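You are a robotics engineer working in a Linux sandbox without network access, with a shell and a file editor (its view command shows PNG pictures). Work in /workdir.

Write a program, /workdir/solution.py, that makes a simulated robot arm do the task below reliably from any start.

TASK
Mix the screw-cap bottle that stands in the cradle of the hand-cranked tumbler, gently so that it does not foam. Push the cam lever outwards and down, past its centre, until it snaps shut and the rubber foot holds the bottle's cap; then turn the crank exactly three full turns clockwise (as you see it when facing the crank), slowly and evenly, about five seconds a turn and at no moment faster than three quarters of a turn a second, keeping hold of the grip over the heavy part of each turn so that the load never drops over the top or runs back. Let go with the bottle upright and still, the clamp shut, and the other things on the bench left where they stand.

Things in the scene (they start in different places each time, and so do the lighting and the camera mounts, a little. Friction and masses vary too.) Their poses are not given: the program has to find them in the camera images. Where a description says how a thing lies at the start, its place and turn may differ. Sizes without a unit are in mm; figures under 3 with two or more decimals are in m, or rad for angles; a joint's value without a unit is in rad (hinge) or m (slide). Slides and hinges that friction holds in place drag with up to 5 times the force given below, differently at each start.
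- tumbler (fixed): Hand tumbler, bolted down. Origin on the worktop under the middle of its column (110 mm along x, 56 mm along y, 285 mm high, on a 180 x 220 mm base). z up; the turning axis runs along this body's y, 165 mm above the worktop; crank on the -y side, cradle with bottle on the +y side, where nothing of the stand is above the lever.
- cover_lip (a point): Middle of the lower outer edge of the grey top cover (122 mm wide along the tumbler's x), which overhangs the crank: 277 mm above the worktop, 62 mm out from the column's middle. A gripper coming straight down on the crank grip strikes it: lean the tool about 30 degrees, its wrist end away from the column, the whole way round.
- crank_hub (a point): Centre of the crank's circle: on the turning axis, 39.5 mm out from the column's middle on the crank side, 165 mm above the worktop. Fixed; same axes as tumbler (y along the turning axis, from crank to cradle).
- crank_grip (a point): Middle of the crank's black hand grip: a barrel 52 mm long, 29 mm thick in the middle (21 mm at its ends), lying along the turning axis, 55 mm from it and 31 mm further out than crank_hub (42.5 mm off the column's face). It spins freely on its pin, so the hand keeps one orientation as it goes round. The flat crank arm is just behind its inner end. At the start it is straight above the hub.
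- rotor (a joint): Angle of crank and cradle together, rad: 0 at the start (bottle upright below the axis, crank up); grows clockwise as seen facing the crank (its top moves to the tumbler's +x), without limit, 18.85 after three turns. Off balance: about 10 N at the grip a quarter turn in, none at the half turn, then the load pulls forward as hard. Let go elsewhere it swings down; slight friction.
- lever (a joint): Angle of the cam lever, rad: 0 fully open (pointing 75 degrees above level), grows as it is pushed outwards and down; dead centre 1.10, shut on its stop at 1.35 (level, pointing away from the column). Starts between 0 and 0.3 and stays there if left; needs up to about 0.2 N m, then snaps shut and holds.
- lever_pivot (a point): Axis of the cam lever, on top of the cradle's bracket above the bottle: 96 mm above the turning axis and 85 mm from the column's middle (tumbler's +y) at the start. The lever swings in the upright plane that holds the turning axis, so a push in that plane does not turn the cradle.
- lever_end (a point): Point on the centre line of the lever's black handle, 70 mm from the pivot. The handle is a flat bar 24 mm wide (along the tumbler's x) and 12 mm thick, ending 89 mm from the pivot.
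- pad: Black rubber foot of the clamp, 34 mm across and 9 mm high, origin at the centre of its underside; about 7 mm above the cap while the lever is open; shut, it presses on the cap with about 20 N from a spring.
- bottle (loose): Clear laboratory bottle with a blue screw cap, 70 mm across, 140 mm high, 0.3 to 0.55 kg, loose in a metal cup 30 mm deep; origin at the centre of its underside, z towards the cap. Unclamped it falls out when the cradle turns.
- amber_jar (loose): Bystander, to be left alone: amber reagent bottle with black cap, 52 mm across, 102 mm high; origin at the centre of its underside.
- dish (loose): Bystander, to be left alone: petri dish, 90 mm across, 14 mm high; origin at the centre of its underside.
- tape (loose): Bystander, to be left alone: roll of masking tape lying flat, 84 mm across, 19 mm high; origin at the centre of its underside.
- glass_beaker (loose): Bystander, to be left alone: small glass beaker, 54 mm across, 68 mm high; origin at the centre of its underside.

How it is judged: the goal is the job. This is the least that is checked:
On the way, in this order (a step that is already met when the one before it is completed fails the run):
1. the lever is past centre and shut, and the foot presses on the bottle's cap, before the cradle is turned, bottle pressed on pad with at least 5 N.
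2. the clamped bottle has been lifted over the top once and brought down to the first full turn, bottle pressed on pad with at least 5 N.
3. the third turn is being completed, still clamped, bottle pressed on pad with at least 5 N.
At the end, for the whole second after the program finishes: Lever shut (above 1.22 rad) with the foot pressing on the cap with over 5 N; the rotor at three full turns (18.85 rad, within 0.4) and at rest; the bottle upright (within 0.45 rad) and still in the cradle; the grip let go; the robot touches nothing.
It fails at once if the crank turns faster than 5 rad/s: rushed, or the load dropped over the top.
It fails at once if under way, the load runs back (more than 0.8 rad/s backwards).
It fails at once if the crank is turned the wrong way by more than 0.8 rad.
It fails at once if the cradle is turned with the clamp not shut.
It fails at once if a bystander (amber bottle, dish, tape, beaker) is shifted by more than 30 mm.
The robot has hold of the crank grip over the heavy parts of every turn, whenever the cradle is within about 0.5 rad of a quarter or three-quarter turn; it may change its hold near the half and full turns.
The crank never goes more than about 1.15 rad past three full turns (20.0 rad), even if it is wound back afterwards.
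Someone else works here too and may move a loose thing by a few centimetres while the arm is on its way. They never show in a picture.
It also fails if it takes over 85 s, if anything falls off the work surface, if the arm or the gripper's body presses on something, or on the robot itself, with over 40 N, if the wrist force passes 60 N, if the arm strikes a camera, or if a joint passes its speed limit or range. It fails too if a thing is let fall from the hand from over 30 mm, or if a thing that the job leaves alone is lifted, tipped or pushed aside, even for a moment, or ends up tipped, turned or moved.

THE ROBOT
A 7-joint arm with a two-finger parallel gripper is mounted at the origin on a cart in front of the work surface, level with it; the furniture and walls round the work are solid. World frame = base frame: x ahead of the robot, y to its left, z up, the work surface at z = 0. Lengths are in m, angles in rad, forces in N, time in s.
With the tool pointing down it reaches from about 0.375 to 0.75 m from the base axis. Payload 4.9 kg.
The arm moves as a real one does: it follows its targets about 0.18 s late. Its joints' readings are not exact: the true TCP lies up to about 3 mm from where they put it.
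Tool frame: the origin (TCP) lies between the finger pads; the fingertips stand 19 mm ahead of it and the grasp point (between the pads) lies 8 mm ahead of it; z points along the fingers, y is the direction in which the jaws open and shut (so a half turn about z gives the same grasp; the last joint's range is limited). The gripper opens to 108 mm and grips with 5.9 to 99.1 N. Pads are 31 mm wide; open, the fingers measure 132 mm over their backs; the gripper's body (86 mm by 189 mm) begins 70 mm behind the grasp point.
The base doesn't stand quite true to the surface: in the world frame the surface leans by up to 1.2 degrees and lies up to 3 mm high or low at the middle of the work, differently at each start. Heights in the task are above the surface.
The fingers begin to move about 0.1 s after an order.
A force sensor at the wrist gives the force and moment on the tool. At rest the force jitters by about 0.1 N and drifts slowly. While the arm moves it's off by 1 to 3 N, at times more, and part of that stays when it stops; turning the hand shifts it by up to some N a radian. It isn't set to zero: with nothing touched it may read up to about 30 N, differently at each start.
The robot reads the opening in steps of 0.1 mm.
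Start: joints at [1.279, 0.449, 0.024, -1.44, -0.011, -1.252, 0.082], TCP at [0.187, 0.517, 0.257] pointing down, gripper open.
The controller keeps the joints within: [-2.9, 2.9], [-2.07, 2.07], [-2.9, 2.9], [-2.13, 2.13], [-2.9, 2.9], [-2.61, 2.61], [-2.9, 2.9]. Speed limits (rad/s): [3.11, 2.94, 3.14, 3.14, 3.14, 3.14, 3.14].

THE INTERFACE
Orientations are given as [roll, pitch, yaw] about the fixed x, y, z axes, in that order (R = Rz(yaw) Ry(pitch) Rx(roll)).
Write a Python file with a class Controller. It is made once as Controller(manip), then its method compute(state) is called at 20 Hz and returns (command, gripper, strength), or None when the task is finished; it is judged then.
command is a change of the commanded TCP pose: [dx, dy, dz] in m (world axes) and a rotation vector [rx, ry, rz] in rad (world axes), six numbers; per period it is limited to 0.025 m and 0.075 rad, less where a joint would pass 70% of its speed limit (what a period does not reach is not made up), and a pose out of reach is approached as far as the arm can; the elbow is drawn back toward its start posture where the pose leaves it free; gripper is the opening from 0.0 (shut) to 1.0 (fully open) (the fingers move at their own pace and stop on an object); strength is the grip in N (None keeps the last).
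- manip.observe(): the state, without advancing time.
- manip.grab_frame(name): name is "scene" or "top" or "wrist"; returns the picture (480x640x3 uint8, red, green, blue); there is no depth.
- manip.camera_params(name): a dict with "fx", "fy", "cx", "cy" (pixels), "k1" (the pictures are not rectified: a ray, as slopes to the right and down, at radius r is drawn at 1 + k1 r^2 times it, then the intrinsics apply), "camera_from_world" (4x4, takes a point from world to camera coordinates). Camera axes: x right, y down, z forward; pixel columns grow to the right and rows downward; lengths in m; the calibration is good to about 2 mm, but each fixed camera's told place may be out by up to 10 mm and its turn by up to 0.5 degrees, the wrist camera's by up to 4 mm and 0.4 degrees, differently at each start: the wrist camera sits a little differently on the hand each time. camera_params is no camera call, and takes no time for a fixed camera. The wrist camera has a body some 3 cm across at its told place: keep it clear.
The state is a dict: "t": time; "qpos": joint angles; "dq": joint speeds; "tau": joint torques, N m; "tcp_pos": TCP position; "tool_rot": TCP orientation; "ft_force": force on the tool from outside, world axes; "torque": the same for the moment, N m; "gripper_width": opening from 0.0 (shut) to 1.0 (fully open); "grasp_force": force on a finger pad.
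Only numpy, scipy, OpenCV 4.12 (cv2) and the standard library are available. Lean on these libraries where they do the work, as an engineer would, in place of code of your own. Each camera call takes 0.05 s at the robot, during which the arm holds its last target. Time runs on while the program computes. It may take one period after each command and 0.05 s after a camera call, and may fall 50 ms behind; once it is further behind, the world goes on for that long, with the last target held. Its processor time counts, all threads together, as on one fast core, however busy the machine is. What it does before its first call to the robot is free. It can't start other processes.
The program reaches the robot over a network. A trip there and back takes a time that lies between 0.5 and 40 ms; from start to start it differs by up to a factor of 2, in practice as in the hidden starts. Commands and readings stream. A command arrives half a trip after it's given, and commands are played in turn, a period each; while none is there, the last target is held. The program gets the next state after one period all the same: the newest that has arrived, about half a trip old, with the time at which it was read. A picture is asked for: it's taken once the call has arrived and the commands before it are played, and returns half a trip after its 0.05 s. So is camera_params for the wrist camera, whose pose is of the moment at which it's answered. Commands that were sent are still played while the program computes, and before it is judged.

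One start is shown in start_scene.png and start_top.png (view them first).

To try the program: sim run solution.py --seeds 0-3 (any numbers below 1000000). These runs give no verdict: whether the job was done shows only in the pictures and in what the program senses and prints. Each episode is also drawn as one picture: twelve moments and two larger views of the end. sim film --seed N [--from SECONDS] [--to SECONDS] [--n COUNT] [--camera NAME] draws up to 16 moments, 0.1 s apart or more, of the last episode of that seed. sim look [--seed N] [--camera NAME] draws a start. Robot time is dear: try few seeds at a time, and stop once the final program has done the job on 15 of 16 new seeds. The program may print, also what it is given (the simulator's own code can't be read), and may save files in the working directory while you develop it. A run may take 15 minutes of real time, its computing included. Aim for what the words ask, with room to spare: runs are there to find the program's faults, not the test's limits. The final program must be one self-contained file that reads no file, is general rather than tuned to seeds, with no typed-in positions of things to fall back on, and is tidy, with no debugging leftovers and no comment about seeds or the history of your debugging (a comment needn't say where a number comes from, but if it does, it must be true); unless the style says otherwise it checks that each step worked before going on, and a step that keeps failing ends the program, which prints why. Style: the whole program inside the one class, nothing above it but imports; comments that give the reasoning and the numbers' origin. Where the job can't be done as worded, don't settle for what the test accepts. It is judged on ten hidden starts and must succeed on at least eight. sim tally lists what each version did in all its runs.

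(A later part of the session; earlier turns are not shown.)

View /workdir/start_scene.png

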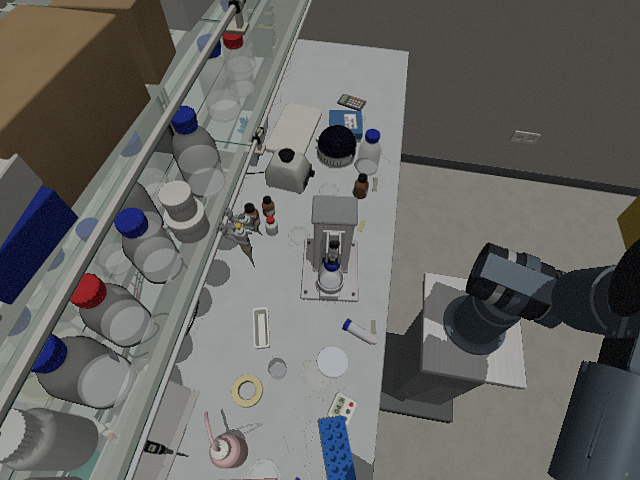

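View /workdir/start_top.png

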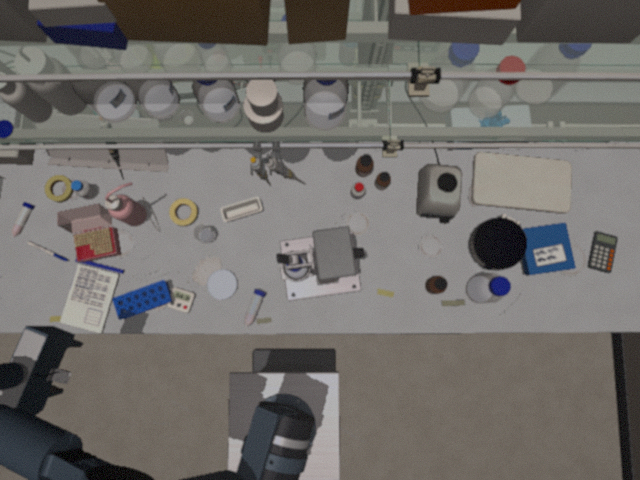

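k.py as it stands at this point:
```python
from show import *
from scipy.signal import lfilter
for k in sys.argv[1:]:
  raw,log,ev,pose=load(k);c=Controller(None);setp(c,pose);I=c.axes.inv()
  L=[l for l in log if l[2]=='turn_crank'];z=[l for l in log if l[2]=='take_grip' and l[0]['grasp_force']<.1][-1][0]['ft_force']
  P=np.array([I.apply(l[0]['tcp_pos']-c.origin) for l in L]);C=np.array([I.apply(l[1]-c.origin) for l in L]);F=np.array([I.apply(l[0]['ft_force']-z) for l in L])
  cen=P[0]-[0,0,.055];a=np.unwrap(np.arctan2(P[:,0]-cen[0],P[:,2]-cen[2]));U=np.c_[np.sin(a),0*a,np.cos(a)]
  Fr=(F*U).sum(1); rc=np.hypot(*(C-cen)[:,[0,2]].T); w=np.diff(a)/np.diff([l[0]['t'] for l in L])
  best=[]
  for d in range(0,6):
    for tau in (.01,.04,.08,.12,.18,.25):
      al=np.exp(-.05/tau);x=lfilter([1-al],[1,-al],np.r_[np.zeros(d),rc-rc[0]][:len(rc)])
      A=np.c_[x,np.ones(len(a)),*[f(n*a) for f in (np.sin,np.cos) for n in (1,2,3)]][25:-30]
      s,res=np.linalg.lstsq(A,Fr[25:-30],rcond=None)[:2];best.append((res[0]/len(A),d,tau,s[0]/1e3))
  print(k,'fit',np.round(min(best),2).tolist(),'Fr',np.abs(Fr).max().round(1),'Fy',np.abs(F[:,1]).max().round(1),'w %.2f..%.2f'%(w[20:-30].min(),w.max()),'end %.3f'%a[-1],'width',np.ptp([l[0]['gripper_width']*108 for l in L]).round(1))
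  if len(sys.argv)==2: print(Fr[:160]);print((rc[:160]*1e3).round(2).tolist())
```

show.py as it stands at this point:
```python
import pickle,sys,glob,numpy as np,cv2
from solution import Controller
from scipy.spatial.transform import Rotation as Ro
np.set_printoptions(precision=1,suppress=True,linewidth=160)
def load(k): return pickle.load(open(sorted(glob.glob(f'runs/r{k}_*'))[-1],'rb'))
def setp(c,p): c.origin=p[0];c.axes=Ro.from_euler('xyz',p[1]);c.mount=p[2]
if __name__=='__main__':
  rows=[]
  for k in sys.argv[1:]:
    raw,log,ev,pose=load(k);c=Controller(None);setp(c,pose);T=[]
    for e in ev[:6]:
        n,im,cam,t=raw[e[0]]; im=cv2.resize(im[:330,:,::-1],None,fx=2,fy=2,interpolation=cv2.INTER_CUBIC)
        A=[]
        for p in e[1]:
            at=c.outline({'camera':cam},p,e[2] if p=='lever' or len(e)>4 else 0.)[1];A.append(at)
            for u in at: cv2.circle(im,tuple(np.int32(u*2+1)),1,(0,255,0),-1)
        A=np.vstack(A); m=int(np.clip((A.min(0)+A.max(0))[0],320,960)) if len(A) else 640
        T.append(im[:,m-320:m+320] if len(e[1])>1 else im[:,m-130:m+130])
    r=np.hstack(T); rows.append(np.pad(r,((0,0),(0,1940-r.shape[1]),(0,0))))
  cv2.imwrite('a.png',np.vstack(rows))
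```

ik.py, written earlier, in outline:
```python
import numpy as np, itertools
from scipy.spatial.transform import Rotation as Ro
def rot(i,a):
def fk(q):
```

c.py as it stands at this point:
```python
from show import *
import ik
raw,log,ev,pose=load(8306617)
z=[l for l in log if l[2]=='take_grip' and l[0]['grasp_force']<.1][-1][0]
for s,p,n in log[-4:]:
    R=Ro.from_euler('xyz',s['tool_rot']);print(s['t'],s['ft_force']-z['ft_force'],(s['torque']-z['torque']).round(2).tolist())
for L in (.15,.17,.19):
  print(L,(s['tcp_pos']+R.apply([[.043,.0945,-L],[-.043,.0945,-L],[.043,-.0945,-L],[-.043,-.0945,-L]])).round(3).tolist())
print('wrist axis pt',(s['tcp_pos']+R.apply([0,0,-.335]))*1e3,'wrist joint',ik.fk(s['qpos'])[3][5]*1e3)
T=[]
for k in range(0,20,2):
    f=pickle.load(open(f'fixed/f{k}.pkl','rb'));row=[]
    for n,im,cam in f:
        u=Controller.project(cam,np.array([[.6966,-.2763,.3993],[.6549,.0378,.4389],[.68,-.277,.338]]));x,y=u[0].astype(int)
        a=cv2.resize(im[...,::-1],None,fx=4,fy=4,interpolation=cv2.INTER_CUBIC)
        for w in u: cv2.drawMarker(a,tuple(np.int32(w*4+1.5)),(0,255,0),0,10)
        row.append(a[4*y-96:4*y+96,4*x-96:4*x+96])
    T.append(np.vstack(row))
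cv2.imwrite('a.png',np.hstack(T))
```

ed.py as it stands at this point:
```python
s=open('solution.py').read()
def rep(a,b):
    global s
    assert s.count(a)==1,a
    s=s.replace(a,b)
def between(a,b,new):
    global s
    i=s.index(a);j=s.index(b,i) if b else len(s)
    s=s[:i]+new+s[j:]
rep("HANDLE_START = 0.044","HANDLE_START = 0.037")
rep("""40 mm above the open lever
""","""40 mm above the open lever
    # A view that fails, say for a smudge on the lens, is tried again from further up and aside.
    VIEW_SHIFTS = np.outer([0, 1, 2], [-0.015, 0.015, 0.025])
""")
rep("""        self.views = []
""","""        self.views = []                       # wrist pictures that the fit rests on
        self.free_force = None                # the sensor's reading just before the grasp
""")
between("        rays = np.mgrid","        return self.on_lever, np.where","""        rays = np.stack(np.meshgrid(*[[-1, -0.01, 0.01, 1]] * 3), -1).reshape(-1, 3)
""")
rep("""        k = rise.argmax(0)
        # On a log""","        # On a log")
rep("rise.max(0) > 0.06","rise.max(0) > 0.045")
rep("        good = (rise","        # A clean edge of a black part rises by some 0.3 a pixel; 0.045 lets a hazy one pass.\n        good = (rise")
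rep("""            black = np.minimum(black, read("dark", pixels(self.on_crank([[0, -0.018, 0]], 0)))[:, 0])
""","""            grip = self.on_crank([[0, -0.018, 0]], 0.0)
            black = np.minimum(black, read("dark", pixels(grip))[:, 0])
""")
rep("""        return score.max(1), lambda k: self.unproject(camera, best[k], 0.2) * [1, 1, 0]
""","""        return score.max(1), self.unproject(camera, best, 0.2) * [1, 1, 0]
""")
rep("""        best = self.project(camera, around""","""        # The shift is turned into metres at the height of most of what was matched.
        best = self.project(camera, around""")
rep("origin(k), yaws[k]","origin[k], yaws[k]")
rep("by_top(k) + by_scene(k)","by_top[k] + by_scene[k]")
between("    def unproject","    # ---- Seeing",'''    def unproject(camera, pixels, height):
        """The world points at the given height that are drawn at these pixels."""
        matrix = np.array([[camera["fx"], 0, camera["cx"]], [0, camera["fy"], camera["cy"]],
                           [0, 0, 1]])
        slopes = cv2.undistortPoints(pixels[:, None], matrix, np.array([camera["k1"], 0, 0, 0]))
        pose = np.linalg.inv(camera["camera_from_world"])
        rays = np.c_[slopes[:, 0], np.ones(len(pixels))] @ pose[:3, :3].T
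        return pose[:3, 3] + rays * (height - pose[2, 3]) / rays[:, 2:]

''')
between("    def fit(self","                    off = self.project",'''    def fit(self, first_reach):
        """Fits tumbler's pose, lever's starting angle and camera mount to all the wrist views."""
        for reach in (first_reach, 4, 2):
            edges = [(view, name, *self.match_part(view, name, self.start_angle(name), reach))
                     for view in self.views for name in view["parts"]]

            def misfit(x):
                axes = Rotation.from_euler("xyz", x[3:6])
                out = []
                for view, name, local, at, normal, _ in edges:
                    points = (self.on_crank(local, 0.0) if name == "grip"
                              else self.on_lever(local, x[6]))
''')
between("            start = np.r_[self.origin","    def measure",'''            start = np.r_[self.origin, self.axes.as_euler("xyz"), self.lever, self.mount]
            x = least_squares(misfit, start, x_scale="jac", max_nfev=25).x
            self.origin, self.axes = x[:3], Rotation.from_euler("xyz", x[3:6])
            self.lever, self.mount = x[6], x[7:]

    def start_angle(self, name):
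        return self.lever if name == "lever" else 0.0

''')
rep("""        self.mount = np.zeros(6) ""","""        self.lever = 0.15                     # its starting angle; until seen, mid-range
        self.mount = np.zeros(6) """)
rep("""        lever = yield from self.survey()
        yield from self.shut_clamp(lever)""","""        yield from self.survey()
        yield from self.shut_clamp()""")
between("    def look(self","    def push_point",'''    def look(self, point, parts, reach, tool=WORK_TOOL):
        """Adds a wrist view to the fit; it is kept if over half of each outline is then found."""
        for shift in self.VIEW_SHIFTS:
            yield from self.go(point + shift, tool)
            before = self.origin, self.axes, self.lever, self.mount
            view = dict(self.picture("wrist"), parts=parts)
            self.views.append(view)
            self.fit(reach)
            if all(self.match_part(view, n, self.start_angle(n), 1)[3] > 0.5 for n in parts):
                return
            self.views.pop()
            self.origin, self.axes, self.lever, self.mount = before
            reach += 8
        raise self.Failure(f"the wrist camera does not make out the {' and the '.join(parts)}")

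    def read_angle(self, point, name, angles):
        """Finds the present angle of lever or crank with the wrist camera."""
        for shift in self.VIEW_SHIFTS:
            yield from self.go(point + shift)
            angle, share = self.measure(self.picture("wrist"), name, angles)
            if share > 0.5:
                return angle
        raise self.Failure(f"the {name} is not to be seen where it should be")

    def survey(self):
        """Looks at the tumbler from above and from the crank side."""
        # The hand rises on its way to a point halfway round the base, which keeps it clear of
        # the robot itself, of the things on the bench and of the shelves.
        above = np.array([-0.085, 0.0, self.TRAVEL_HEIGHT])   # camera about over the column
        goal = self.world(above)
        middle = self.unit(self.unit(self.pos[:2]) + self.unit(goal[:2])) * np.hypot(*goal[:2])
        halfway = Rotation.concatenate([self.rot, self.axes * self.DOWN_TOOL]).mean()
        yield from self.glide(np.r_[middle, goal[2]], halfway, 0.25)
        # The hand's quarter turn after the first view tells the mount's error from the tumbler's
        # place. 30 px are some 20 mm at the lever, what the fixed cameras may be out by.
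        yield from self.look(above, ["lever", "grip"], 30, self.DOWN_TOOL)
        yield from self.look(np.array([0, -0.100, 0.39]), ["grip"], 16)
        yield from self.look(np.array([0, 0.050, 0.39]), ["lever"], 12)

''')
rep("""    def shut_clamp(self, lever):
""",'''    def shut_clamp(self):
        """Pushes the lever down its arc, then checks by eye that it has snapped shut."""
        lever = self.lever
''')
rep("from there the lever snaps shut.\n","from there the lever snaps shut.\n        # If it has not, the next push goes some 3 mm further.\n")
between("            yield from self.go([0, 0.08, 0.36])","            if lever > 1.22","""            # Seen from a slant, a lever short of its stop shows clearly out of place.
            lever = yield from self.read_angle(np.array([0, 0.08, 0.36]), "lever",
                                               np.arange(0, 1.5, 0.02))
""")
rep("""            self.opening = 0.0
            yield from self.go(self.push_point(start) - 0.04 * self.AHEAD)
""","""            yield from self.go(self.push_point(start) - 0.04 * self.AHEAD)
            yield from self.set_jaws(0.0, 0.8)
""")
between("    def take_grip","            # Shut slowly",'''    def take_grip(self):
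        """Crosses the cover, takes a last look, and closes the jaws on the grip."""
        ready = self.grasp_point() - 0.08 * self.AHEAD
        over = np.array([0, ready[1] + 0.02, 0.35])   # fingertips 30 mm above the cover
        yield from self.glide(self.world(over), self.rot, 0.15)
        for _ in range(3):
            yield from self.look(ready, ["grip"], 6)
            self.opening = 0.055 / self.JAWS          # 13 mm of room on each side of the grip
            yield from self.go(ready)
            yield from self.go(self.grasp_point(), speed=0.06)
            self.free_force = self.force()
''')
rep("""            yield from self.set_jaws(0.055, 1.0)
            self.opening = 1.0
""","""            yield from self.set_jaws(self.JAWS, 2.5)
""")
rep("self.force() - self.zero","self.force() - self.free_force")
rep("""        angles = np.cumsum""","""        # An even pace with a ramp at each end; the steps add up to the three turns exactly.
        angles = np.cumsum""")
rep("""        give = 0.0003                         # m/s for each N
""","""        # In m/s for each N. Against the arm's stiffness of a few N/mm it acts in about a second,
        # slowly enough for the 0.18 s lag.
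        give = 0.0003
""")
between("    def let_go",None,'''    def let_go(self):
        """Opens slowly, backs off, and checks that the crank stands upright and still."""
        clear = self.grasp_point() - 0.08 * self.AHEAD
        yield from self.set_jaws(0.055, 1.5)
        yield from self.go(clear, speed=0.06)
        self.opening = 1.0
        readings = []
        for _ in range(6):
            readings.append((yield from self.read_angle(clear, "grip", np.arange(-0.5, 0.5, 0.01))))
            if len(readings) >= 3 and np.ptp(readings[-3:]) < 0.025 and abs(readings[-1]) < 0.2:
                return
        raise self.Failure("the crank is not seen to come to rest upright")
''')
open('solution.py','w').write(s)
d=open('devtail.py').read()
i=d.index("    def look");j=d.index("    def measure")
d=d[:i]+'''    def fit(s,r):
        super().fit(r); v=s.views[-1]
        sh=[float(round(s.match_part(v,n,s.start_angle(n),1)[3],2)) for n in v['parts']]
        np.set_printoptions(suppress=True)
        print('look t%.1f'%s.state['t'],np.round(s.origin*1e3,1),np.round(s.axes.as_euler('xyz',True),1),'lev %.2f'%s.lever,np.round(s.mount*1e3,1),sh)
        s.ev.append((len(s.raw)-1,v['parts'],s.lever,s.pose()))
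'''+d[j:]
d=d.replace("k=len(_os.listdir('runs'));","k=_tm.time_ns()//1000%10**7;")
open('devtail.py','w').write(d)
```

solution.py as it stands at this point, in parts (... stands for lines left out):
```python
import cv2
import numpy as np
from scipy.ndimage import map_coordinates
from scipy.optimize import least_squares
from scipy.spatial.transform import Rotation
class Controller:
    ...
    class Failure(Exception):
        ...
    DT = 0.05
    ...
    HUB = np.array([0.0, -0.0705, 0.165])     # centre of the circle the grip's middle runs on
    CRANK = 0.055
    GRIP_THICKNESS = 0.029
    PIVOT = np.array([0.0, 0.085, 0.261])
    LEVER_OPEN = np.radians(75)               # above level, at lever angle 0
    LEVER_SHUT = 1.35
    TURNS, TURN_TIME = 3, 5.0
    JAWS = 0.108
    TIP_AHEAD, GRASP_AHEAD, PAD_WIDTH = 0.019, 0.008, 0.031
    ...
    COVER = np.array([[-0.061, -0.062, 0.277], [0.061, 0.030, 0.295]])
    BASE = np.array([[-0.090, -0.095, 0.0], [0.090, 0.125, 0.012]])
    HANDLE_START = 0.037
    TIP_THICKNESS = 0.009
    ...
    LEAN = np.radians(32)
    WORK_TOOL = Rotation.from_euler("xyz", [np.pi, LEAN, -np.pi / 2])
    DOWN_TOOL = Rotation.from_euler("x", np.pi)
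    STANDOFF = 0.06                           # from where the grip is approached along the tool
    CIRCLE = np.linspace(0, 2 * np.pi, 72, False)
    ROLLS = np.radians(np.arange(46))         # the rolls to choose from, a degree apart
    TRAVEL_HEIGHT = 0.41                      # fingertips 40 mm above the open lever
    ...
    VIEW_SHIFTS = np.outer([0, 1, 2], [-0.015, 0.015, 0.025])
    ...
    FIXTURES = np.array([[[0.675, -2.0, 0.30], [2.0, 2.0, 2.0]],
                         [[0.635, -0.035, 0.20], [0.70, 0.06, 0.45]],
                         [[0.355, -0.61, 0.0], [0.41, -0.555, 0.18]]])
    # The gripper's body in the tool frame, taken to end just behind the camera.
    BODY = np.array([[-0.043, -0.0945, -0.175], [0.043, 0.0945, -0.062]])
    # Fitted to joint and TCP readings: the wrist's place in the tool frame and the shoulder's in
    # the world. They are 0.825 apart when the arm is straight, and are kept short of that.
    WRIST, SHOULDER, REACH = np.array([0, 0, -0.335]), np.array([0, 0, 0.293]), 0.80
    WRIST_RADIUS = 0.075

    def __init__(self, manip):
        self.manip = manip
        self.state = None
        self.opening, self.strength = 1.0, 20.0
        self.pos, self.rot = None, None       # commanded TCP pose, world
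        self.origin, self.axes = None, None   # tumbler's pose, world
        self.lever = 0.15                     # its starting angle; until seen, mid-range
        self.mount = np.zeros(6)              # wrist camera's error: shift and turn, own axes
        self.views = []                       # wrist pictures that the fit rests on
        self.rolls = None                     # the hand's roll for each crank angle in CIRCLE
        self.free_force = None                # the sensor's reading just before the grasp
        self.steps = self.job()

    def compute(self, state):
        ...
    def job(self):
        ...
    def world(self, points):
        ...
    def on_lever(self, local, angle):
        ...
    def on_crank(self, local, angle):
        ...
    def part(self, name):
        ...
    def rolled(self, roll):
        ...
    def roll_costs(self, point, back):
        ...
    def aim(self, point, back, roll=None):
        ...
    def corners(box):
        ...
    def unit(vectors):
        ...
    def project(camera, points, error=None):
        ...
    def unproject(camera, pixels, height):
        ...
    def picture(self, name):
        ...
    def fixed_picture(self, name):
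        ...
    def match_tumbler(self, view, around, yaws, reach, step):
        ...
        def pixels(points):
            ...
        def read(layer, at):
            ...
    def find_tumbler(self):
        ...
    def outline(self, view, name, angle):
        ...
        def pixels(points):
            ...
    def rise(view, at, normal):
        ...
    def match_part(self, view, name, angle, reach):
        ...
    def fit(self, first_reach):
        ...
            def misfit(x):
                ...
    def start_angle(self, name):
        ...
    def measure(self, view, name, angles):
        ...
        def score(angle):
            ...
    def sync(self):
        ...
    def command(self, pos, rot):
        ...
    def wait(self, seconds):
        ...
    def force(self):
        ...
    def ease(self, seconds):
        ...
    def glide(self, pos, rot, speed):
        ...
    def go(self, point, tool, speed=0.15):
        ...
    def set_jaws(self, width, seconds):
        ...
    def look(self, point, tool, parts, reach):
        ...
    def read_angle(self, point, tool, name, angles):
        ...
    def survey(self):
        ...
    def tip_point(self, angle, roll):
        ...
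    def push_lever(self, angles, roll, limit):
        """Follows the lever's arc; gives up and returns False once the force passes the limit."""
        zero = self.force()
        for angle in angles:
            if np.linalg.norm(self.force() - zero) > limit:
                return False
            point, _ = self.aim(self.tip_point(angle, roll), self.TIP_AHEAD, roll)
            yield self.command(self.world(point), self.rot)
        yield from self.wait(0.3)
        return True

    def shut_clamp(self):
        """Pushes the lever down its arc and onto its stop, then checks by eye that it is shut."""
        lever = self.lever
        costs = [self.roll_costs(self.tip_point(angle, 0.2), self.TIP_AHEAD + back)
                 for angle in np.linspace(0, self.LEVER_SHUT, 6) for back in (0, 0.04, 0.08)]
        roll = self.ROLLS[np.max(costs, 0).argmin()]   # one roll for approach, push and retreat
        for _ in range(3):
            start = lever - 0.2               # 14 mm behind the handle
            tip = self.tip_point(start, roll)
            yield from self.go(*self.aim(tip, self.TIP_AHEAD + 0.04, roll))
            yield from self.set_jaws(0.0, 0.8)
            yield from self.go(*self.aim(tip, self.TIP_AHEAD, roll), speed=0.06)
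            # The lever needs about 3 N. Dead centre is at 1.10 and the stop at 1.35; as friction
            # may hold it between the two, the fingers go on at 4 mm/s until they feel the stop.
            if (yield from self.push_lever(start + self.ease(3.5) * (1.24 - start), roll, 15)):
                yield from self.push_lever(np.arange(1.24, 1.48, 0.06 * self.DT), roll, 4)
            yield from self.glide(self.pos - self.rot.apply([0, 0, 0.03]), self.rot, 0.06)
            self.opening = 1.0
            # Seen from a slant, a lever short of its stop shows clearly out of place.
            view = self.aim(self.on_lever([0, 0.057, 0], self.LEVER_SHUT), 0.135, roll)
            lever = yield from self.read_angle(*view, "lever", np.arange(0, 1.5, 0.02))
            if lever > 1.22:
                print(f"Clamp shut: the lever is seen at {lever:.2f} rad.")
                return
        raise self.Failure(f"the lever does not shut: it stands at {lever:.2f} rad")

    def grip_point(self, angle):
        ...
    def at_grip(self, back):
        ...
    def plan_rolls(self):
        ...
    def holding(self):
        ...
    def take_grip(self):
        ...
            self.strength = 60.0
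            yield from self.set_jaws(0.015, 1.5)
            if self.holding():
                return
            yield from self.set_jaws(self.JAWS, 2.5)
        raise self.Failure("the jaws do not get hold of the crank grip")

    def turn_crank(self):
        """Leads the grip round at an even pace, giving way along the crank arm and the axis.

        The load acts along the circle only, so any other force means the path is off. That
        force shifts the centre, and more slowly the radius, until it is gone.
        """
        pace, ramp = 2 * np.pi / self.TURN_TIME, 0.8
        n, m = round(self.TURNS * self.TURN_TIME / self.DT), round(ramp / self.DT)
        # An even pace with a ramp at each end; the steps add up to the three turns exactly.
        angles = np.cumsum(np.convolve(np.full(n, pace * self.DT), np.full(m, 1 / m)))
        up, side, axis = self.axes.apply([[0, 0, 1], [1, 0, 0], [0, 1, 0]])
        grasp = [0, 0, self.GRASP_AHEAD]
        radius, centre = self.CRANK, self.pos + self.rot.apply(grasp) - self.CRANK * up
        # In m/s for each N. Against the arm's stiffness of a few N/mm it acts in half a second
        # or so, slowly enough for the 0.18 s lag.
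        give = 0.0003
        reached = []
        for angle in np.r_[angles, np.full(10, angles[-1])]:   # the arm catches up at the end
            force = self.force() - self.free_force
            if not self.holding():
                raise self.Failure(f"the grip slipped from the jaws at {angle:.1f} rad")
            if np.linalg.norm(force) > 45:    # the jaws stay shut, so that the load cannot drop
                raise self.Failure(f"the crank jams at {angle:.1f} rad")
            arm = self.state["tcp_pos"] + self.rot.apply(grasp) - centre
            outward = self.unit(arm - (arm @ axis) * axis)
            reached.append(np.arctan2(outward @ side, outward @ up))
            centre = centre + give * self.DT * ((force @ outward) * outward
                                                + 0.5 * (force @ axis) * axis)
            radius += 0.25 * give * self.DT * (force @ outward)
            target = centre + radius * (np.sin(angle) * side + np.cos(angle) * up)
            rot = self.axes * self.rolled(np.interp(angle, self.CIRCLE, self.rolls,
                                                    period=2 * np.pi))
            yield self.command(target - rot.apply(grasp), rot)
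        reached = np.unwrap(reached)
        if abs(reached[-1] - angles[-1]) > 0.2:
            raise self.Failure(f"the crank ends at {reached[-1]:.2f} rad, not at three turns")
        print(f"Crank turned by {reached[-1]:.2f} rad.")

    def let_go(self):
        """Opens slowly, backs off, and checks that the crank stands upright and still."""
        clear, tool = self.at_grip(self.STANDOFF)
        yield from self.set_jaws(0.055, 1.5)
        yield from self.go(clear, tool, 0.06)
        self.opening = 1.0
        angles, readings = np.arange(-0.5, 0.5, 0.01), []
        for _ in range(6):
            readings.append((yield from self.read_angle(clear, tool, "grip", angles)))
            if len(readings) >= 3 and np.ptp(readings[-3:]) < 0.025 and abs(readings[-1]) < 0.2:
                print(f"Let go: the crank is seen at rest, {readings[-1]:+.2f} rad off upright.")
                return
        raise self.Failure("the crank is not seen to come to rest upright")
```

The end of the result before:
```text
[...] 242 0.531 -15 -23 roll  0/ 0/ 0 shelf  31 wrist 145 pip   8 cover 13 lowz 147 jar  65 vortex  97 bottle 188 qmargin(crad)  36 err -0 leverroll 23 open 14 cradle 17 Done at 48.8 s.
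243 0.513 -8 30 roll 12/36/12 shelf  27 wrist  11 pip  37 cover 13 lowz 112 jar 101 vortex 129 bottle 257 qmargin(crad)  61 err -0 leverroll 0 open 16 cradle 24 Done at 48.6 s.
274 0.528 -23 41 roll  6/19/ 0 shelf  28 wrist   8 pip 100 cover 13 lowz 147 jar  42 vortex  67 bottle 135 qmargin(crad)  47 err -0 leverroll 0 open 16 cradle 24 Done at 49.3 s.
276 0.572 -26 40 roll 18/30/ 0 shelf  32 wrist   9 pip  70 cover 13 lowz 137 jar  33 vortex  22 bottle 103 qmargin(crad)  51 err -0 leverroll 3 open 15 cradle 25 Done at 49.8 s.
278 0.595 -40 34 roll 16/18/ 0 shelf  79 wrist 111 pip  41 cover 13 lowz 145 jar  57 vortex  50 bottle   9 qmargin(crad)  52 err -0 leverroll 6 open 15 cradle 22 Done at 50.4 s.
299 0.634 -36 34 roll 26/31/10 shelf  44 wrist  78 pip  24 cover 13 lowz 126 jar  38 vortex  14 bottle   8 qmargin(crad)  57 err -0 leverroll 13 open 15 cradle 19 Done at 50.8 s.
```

```bash
cd /workdir; sed -i 's/WRIST_RADIUS = 0.075/WRIST_RADIUS = 0.085                      # takes in the forearm, which joins it off to one side/; s/self.rot.apply(\[0, 0, 0.03\])/self.rot.apply([0, 0, 0.05])/' solution.py; awk 'length>100' solution.py; python3 dry2.py ext.npy | cut -c1-170; cat solution.py devtail.py > dev.py; for s in 101 249 214 284; do sim run dev.py --seeds $s; done | tee out.txt; K=$(grep saved out.txt | awk '{print $2}'); python3 k.py $K; python3 show.py $K
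```

```text
204 0.497 -9 -17 roll  0/ 0/ 0 shelf  66 wrist 149 pip  21 cover 13 lowz 147 jar 113 vortex 140 bottle 235 qmargin(crad)  35 err -0 leverroll 20 open 15 cradle 23 Done at
214 0.613 -28 42 roll 32/45/20 shelf  28 wrist  56 pip  34 cover 13 lowz 100 jar   5 vortex  20 bottle  65 qmargin(crad)  51 err -0 leverroll 13 open 15 cradle 24 Done at
233 0.601 -28 26 roll 10/15/ 0 shelf  31 wrist  40 pip  62 cover 13 lowz 147 jar  42 vortex  12 bottle  92 qmargin(crad)  55 err -0 leverroll 4 open 15 cradle 25 Done at 
242 0.523 -16 -28 roll  0/ 0/ 0 shelf  26 wrist 158 pip   6 cover 13 lowz 147 jar  55 vortex 117 bottle 191 qmargin(crad)  29 err -0 leverroll 18 open 15 cradle 24 Done a
243 0.51 -9 35 roll 18/38/18 shelf  27 wrist  18 pip  43 cover 13 lowz 106 jar  88 vortex 122 bottle 241 qmargin(crad)  61 err -0 leverroll 1 open 15 cradle 26 Done at 49
249 0.568 -14 0 roll  0/12/ 0 shelf  26 wrist  53 pip  23 cover 13 lowz 147 jar  95 vortex  86 bottle 200 qmargin(crad)  30 err -0 leverroll 39 open 14 cradle 20 Done at 
276 0.57 -26 40 roll 18/28/ 2 shelf  32 wrist  22 pip  72 cover 13 lowz 135 jar  30 vortex  24 bottle 103 qmargin(crad)  50 err -0 leverroll 3 open 15 cradle 25 Done at 5
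278 0.597 -40 40 roll 24/26/ 4 shelf  68 wrist 102 pip  32 cover 13 lowz 139 jar  56 vortex  42 bottle   3 qmargin(crad)  49 err -0 leverroll 9 open 15 cradle 24 Done at 
284 0.563 -43 43 roll 18/19/ 0 shelf  94 wrist 129 pip  54 cover 13 lowz 147 jar  63 vortex  68 bottle   3 qmargin(crad)  48 err -0 leverroll 2 open 15 cradle 25 Done at 
290 0.531 -42 -12 roll  0/20/ 4 shelf 112 wrist 192 pip 148 cover 13 lowz 129 jar  53 vortex 194 bottle  23 qmargin(crad)  49 err -0 leverroll 0 open 16 cradle 26 Done at
299 0.634 -36 34 roll 26/31/10 shelf  44 wrist  78 pip  24 cover 13 lowz 126 jar  38 vortex  15 bottle   8 qmargin(crad)  57 err -0 leverroll 13 open 15 cradle 24 Done at
305 0.51 -9 -7 roll  0/ 0/ 0 shelf  63 wrist  94 pip  20 cover 13 lowz 147 jar 109 vortex 136 bottle 240 qmargin(crad)  50 err -0 leverroll 16 open 15 cradle 24 Done at 4
seed 101: ran (52.27 s, 0.85 s of it while the program computed)
  peaks (forces smoothed over 0.04 s; joint_speed as a share of its limit): {'wrist_N': 14.52, 'joint_speed': 0.3}
  printed:
    look t4.8 [ 490.7 -118.4   -1.6] [-0.1 -0.1 15.9] lev 0.18 [-0.  -0.2  0.7  0.1  0.1  0. ] [1.0, 1.0]
    look t7.8 [ 492.  -118.5   -1.4] [-0.1 -0.1 16. ] lev 0.18 [-0.3  0.6  0.9 -0.9 -0.2  0.1] [1.0]
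    look t9.0 [ 492.7 -119.5   -2.2] [-0.3 -0.1 15.8] lev 0.19 [-0.4  1.   1.5 -0.6 -0.1 -0.4] [1.0]
    measure t21.1 lever [1.38 0.85]
    Clamp shut: the lever is seen at 1.38 rad.
    look t23.5 [ 492.7 -120.9   -1.2] [-0.6 -0.1 15.5] lev 0.17 [-0.5  1.   1.  -0.1 -0.4 -3.8] [1.0]
    Crank turned by 18.84 rad.
    measure t48.6 grip [0.02 1.  ]
    measure t49.7 grip [0.02 1.  ]
    measure t50.8 grip [0.02 1.  ]
    Let go: the crank is seen at rest, +0.02 rad off upright.
    Done at 50.8 s.
    saved 715438
seed 101 drawn, picture: /workdir/pics/film_46_101.png
1 run
seed 249: ran (29.06 s, 0.66 s of it while the program computed)
  peaks (forces smoothed over 0.04 s; joint_speed as a share of its limit): {'wrist_N': 62.3, 'joint_speed': 0.43}
  printed:
    look t4.8 [ 547.6 -126.1   -3.3] [  0.1   0.  -13.5] lev 0.00 [-0.  -0.3  1.4 -0.1 -0.2 -0.1] [1.0, 1.0]
    look t7.8 [ 550.3 -129.    -3.7] [  0.1  -0.  -13.3] lev 0.01 [-1.6  1.5  2.1 -2.9 -1.9 -0.2] [0.95]
    look t9.1 [ 550.4 -129.2   -3.6] [  0.2   0.  -13.5] lev 0.02 [-1.7  2.2  2.4 -2.6 -2.  -0.6] [1.0]
    measure t20.9 lever [1.36 0.82]
    Clamp shut: the lever is seen at 1.36 rad.
    look t23.4 [ 550.3 -129.2   -3.6] [  0.2   0.  -13.6] lev 0.02 [-1.6  2.2  2.5 -2.6 -2.  -1.8] [1.0]
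    Stopped at 29.0 s: the crank jams at 0.9 rad
    saved 4602253
seed 249 drawn, picture: /workdir/pics/film_47_249.png
1 run
seed 214: ran (52.63 s, 0.78 s of it while the program computed)
  peaks (forces smoothed over 0.04 s; joint_speed as a share of its limit): {'wrist_N': 13.62, 'joint_speed': 0.33}
  printed:
    look t6.1 [ 542.1 -279.7   -2.8] [ 0.  -0.1 15.6] lev 0.08 [-0.  -0.3  1.2  0.1 -0.1 -0. ] [1.0, 0.84]
    look t9.0 [ 541.  -279.    -3.3] [ 0.1 -0.1 15.5] lev 0.08 [ 0.7 -0.8  1.2  0.9  0.6  0.1] [1.0]
    look t10.3 [ 541.2 -278.2   -2.9] [ 0.2 -0.1 15.6] lev 0.09 [ 1.1 -0.8  1.1  0.7  0.6  0.2] [0.97]
    measure t21.4 lever [1.34 0.83]
    Clamp shut: the lever is seen at 1.34 rad.
    look t24.0 [ 541.2 -278.6   -2.4] [ 0.2 -0.2 15.6] lev 0.09 [ 0.9 -1.   1.3  1.   0.4  0.9] [0.95]
    Crank turned by 18.85 rad.
    measure t49.0 grip [0.01 0.95]
    measure t50.1 grip [0.01 0.95]
    measure t51.2 grip [0.01 0.95]
    Let go: the crank is seen at rest, +0.01 rad off upright.
    Done at 51.2 s.
    saved 2307554
seed 214 drawn, picture: /workdir/pics/film_48_214.png
1 run
seed 284: ran (53.17 s, 0.88 s of it while the program computed)
  peaks (forces smoothed over 0.04 s; joint_speed as a share of its limit): {'wrist_N': 14.15, 'joint_speed': 0.34}
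  printed:
    look t6.4 [ 419.5 -374.2    0.1] [-0.2  0.  -0.4] lev 0.25 [-0.   0.  -0.1 -0.   0.5  0.1] [1.0, 1.0]
    look t9.5 [ 420.3 -371.7    1.6] [-0.2 -0.  -0.4] lev 0.22 [ 1.5  0.7  0.  -0.5  2.3  0.6] [1.0]
    look t10.8 [ 420.3 -371.3    1.8] [-0.2 -0.1 -0.3] lev 0.21 [ 1.6  0.5 -0.1 -0.7  2.2  0.8] [1.0]
    measure t22.1 lever [1.36 0.83]
    Clamp shut: the lever is seen at 1.36 rad.
    look t24.5 [ 419.7 -373.4    3.7] [-0.7 -0.1 -0.3] lev 0.17 [ 0.9  0.4 -0.3  0.5  1.5  2. ] [1.0]
    Crank turned by 18.85 rad.
    measure t49.5 grip [0. 1.]
    measure t50.6 grip [0. 1.]
    measure t51.7 grip [0. 1.]
    Let go: the crank is seen at rest, +0.00 rad off upright.
    Done at 51.7 s.
    saved 400575
seed 284 drawn, picture: /workdir/pics/film_49_284.png
1 run
715438 fit [3.71, 5.0, 0.08, -3.85] Fr 12.2 Fy 6.3 w 1.05..1.58 end 18.871 width 0.0
Traceback (most recent call last):
  File "/workdir/k.py", line 14, in <module>
    s,res=np.linalg.lstsq(A,Fr[25:-30],rcond=None)[:2];best.append((res[0]/len(A),d,tau,s[0]/1e3))
                                                                    ~~~^^^
IndexError: index 0 is out of bounds for axis 0 with size 0
```

```bash
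cd /workdir; cat > c.py <<'E'
from show import *
import ik
for k in (8306617,4602253):
  raw,log,ev,pose=load(k)
  for s,p,n in log[-4:]: print(s['t'],s['ft_force']-log[-6][0]['ft_force'],(s['torque']-log[-6][0]['torque']).round(2).tolist(),s['tcp_pos']*1e3)
  R=Ro.from_euler('xyz',s['tool_rot'])
  for L in (.062,.1,.14,.175):
    print(L,(s['tcp_pos']+R.apply([[.043,.0945,-L],[-.043,.0945,-L],[.043,-.0945,-L],[-.043,-.0945,-L]])[2:]).round(3).tolist())
  print('wrist',ik.fk(s['qpos'])[3][5]*1e3)
# how far the hand got, untouched, in good runs
for k in (715438,2307554,9555619,0):
  raw,log,ev,pose=load(k);B=np.stack(np.meshgrid(*np.linspace(*Controller.BODY,5).T),-1).reshape(-1,3)
  P=np.vstack([s['tcp_pos']+Ro.from_euler('xyz',s['tool_rot']).apply(B) for s,p,n in log if n=='turn_crank'])
  print(k,[(z,P[(P[:,2]>z)&(P[:,2]<z+.04)][:,0].max().round(3).item()) for z in (.16,.2,.24,.28,.32,.36)])
E
python3 c.py; sim film --seed 249 --from 28.2 --to 29.0 --n 4 --camera wrist
```

View /workdir/pics/film_47_249.png

```text
26.6417 [-0.81 -0.47 -0.58] [-0.0, -0.04, -0.04] [ 550.96 -182.61  210.95]
26.6917 [ 0.02 -0.57 -0.3 ] [0.02, -0.06, -0.06] [ 553.29 -182.04  208.5 ]
26.7417 [ 0.25 -0.74  0.18] [0.04, -0.06, -0.07] [ 555.44 -181.49  205.88]
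26.7917 [-38.69   3.79  14.63] [0.91, -2.94, -1.64] [ 557.07 -181.04  203.39]
0.062 [[0.667, -0.224, 0.229], [0.648, -0.156, 0.279]]
0.1 [[0.673, -0.245, 0.26], [0.654, -0.177, 0.31]]
0.14 [[0.679, -0.267, 0.293], [0.66, -0.2, 0.343]]
0.175 [[0.685, -0.287, 0.322], [0.665, -0.219, 0.371]]
wrist [ 631.95 -321.06  504.08]
28.8333 [-1.73  0.3   0.77] [0.1, 0.22, 0.17] [ 554.1  -211.51  218.08]
28.8833 [-2.06  0.24  0.93] [0.14, 0.29, 0.23] [ 556.62 -212.12  216.72]
28.9333 [-11.46  -1.15  12.06] [1.27, 1.6, 1.41] [ 558.91 -212.64  215.2 ]
28.9833 [-22.49  -3.59  32.38] [3.2, 2.5, 2.49] [ 559.68 -212.77  214.41]
0.062 [[0.632, -0.301, 0.254], [0.644, -0.229, 0.299]]
0.1 [[0.624, -0.32, 0.286], [0.636, -0.248, 0.331]]
0.14 [[0.616, -0.34, 0.319], [0.628, -0.268, 0.365]]
0.175 [[0.608, -0.358, 0.349], [0.62, -0.286, 0.394]]
wrist [ 521.96 -341.77  526.76]
715438 [(0.16, 0.66), (0.2, 0.664), (0.24, 0.662), (0.28, 0.658), (0.32, 0.655), (0.36, 0.646)]
2307554 [(0.16, 0.673), (0.2, 0.676), (0.24, 0.675), (0.28, 0.667), (0.32, 0.639), (0.36, 0.611)]
9555619 [(0.16, 0.641), (0.2, 0.651), (0.24, 0.652), (0.28, 0.648), (0.32, 0.643), (0.36, 0.637)]
0 [(0.16, 0.644), (0.2, 0.655), (0.24, 0.656), (0.28, 0.652), (0.32, 0.645), (0.36, 0.638)]
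picture: /workdir/pics/part_2_249.png
```

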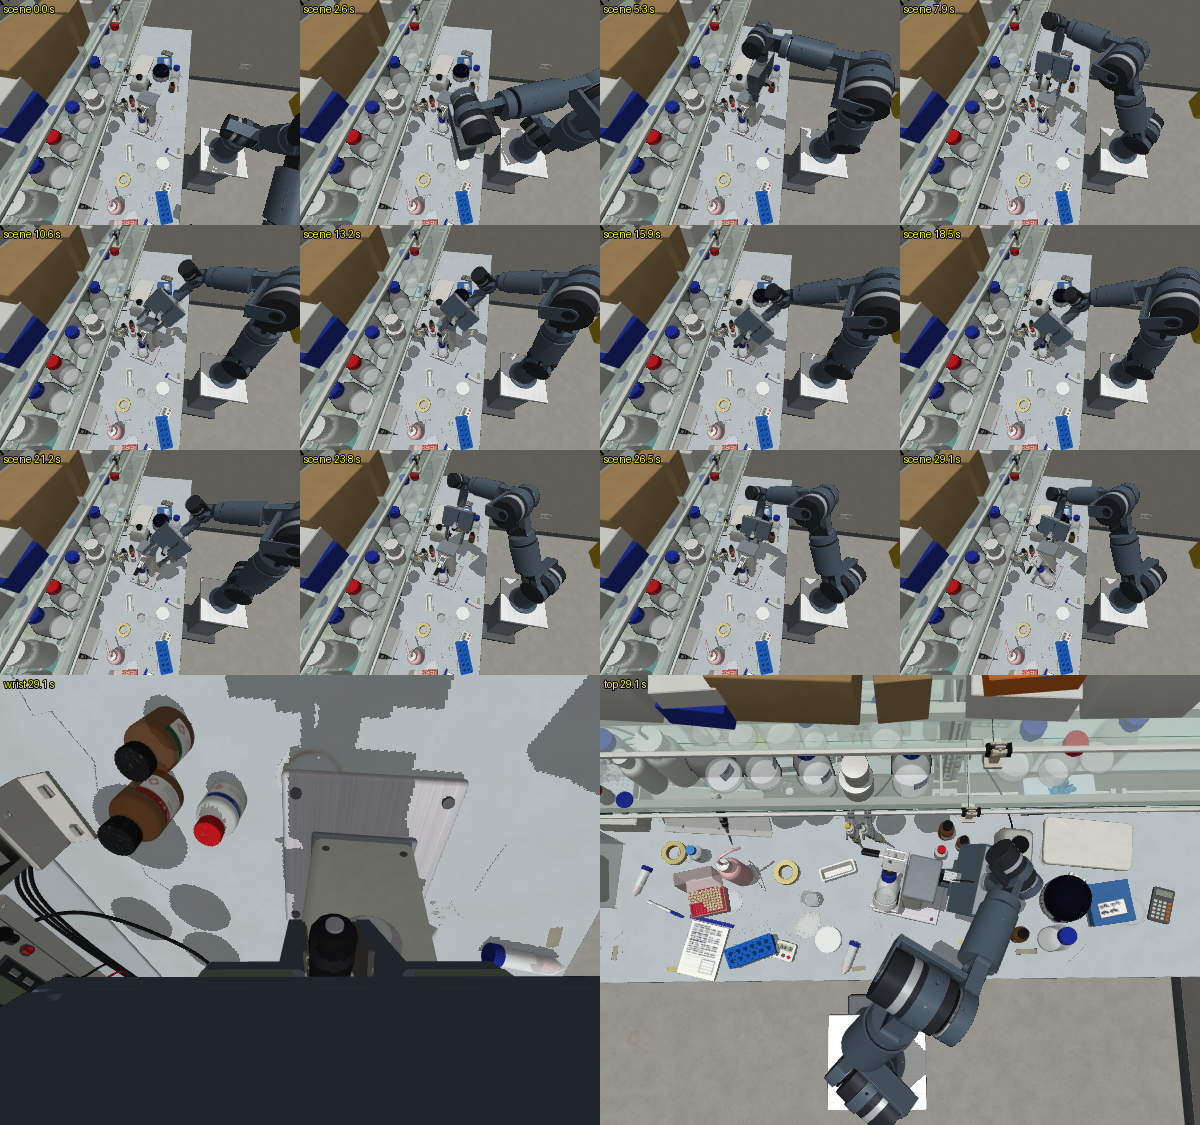

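```bash
cd /workdir; python3 -c "
import cv2,numpy as np
from show import *
im=cv2.imread('pics/film_47_249.png');cv2.imwrite('a.png',cv2.resize(im[790:930,810:990],None,fx=6,fy=6,interpolation=cv2.INTER_CUBIC))
raw,log,ev,pose=load(4602253);c=Controller(None);setp(c,pose)
s=log[-1][0];g=c.axes.inv().apply(s['tcp_pos']+Ro.from_euler('xyz',s['tool_rot']).apply([0,0,.008])-c.origin);a=np.arctan2(g[0],g[2]-.165);print('crank %.2f'%a)
print((c.world(Ro.from_euler('y',a).apply([[.012,.174,.096],[.012,.15,.096]])+[0,0,.165])).round(3).tolist())
o=np.load('dist.npy');n=0
for sd,x,y,ps in o:
    T=Ro.from_euler('z',ps,degrees=True)
    P=np.array([[x,y,.165]])+T.apply(np.vstack([Ro.from_euler('y',t).apply([[.012,yy,.102] for yy in (.1,.13,.15,.174)]) for t in np.linspace(0,2,30)]))
    d=min(np.linalg.norm(P[:,None]-np.linspace(p,q,20),axis=2).min() for p,q in (([.655,.023,.21],[.655,.038,.44]),([.653,-.07,.227],[.655,-.01,.42])))
    if d<.025: print(int(sd),round(d*1e3))
"
```

View /workdir/a.png

```text
crank 0.56
[[0.651, 0.025, 0.237], [0.645, 0.002, 0.237]]
201 9
204 12
206 7
209 9
218 21
224 6
242 9
249 8
251 20
259 25
269 19
279 2
314 20
```

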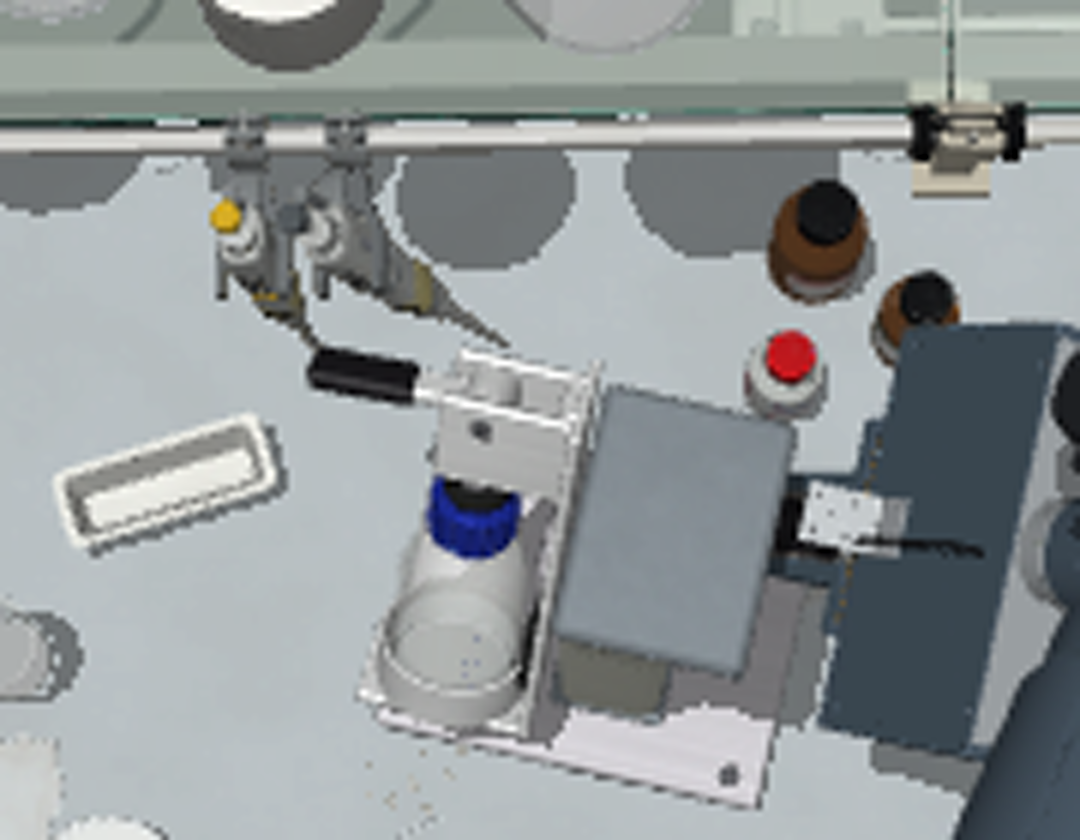

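```bash
cd /workdir; cat > ed6.py <<'E'
exec(open('ed.py').read().split('rep("HANDLE')[0])
rep("""just before the grasp
""","""just before the grasp
        self.centre, self.radius = None, self.CRANK   # the circle the hand is led on, world
        self.turned = 0.0                     # the crank's angle, from the hand's place on it
""")
between("    def turn_crank","    def let_go",'''    def lead_grip(self, angles, limit):
        """Leads the grip through these angles, giving way along the crank arm and the axis.

        The load acts along the circle only, so any other force means the path is off. That
        force shifts the centre, and more slowly the radius, until it is gone. Returns None, or
        the angle that was due when the force passed the limit.
        """
        up, side, axis = self.axes.apply([[0, 0, 1], [1, 0, 0], [0, 1, 0]])
        grasp = [0, 0, self.GRASP_AHEAD]
        # 0.3 mm/s for each N. Against the arm's stiffness of a few N/mm that acts in half a
        # second or so, slowly enough for the 0.18 s lag.
        give = 0.0003 * self.DT
        for angle in np.r_[angles, np.full(10, angles[-1])]:   # the arm catches up at the end
            if not self.holding():
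                raise self.Failure(f"the grip slipped from the jaws at {self.turned:.1f} rad")
            arm = self.state["tcp_pos"] + self.rot.apply(grasp) - self.centre
            outward = self.unit(arm - (arm @ axis) * axis)
            self.turned = np.unwrap([self.turned, np.arctan2(outward @ side, outward @ up)])[1]
            force = self.force() - self.free_force
            if np.linalg.norm(force) > limit:
                return angle
            self.centre += give * ((force @ outward) * outward + 0.5 * (force @ axis) * axis)
            self.radius += 0.25 * give * (force @ outward)
            target = self.centre + self.radius * (np.sin(angle) * side + np.cos(angle) * up)
            roll = np.interp(angle, self.CIRCLE, self.rolls, period=2 * np.pi)
            rot = self.axes * self.rolled(roll)
            yield self.command(target - rot.apply(grasp), rot)
        return None

    def turn_crank(self):
        """Makes the three turns in one hold; if the cradle is blocked, winds it back upright."""
        self.centre = (self.pos + self.rot.apply([0, 0, self.GRASP_AHEAD])
                       - self.axes.apply([0, 0, self.CRANK]))
        # An even pace with a ramp of 0.8 s at each end; the steps add up to the turns exactly.
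        step = 2 * np.pi * self.DT / self.TURN_TIME
        n, m = round(self.TURNS * self.TURN_TIME / self.DT), round(0.8 / self.DT)
        angles = np.cumsum(np.convolve(np.full(n, step), np.full(m, 1 / m)))
        due = yield from self.lead_grip(angles, 35)   # twice what a free turn takes
        if due is not None:
            # The command is ahead of the arm, so it is taken back at once to ease the force.
            blocked = self.turned
            upright = 2 * np.pi * max(blocked // (2 * np.pi), 0)
            back = np.r_[blocked, np.arange(blocked - 0.1, upright, -0.5 * self.DT), upright]
            if (yield from self.lead_grip(back, 60)) is None:
                yield from self.let_go()
            raise self.Failure(f"something blocks the crank or the cradle at {blocked:.1f} rad")
        if abs(self.turned - angles[-1]) > 0.2:
            raise self.Failure(f"the crank ends at {self.turned:.2f} rad, not at three turns")
        print(f"Crank turned by {self.turned:.2f} rad.")

''')
open('solution.py','w').write(s)
E
python3 ed6.py; awk 'length>100' solution.py; python3 dry2.py ext.npy | grep -c Done; sim run solution.py --seeds 249
```

```text
12
seed 249: ran (29.06 s, 0.66 s of it while the program computed)
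  peaks (forces smoothed over 0.04 s; joint_speed as a share of its limit): {'wrist_N': 61.2, 'joint_speed': 0.43}
  printed:
    Clamp shut: the lever is seen at 1.36 rad.
    Stopped at 29.0 s: something blocks the crank or the cradle at 0.6 rad
seed 249 drawn, picture: /workdir/pics/film_50_249.png
1 run
```

```bash
cd /workdir; python3 - <<'E'
exec(open('ed.py').read().split('rep("HANDLE')[0])
between("            blocked = self.turned","                yield from self.let_go()","""            blocked = self.turned
            yield from self.lead_grip([blocked], np.inf)
            upright = 2 * np.pi * max(blocked // (2 * np.pi), 0)
            back = np.r_[np.arange(blocked, upright, -0.5 * self.DT), upright]   # at 0.5 rad/s
            if (yield from self.lead_grip(back, 45)):
""")
between("        The load acts along the circle only",'        """\n        up, side',"""        The load acts along the circle only, so any other force means the path is off. That
        force shifts the centre, and more slowly the radius, until it is gone. Gives up and
        returns False once the force passes the limit.
""")
rep("                return angle\n            self.centre","                return False\n            self.centre")
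rep("rot)\n        return None\n","rot)\n        return True\n")
rep("""        due = yield from self.lead_grip(angles, 35)   # twice what a free turn takes
        if due is not None:
""","""        if not (yield from self.lead_grip(angles, 35)):   # twice what a free turn takes
""")
open('solution.py','w').write(s)
E
awk 'length>100' solution.py; sim run solution.py --seeds 249; sim run solution.py --seeds 1000-1003
```

```text
seed 249: stopped at 29.06 s: the force at the wrist passed 60 N (29.06 s, 0.66 s of it while the program computed)
  peaks (forces smoothed over 0.04 s; joint_speed as a share of its limit): {'wrist_N': 61.2, 'joint_speed': 0.43}
  printed:
    Clamp shut: the lever is seen at 1.36 rad.
seed 249 drawn, picture: /workdir/pics/film_51_249.png
1 run
seed 1000: ran (51.89 s, 0.81 s of it while the program computed)
  peaks (forces smoothed over 0.04 s; joint_speed as a share of its limit): {'wrist_N': 15.12, 'joint_speed': 0.24}
  printed:
    Clamp shut: the lever is seen at 1.38 rad.
    Crank turned by 18.85 rad.
    Let go: the crank is seen at rest, +0.01 rad off upright.
    Done at 50.5 s.
seed 1001: ran (51.63 s, 0.78 s of it while the program computed)
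  peaks (forces smoothed over 0.04 s; joint_speed as a share of its limit): {'wrist_N': 14.45, 'joint_speed': 0.28}
  printed:
    Clamp shut: the lever is seen at 1.34 rad.
    Crank turned by 18.84 rad.
    Let go: the crank is seen at rest, -0.02 rad off upright.
    Done at 50.2 s.
seed 1002: ran (51.88 s, 0.78 s of it while the program computed)
  peaks (forces smoothed over 0.04 s; joint_speed as a share of its limit): {'wrist_N': 14.99, 'joint_speed': 0.23}
  printed:
    Clamp shut: the lever is seen at 1.34 rad.
    Crank turned by 18.85 rad.
    Let go: the crank is seen at rest, -0.01 rad off upright.
    Done at 50.4 s.
seed 1003: ran (51.4 s, 0.79 s of it while the program computed)
  peaks (forces smoothed over 0.04 s; joint_speed as a share of its limit): {'wrist_N': 18.08, 'joint_speed': 0.26}
  printed:
    Clamp shut: the lever is seen at 1.36 rad.
    Crank turned by 18.83 rad.
    Let go: the crank is seen at rest, -0.04 rad off upright.
    Done at 50.0 s.
seed 1000 drawn, picture: /workdir/pics/film_55_1000.png
seed 1001 drawn, picture: /workdir/pics/film_55_1001.png
seed 1002 drawn, picture: /workdir/pics/film_55_1002.png
seed 1003 drawn, picture: /workdir/pics/film_55_1003.png
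4 run
```

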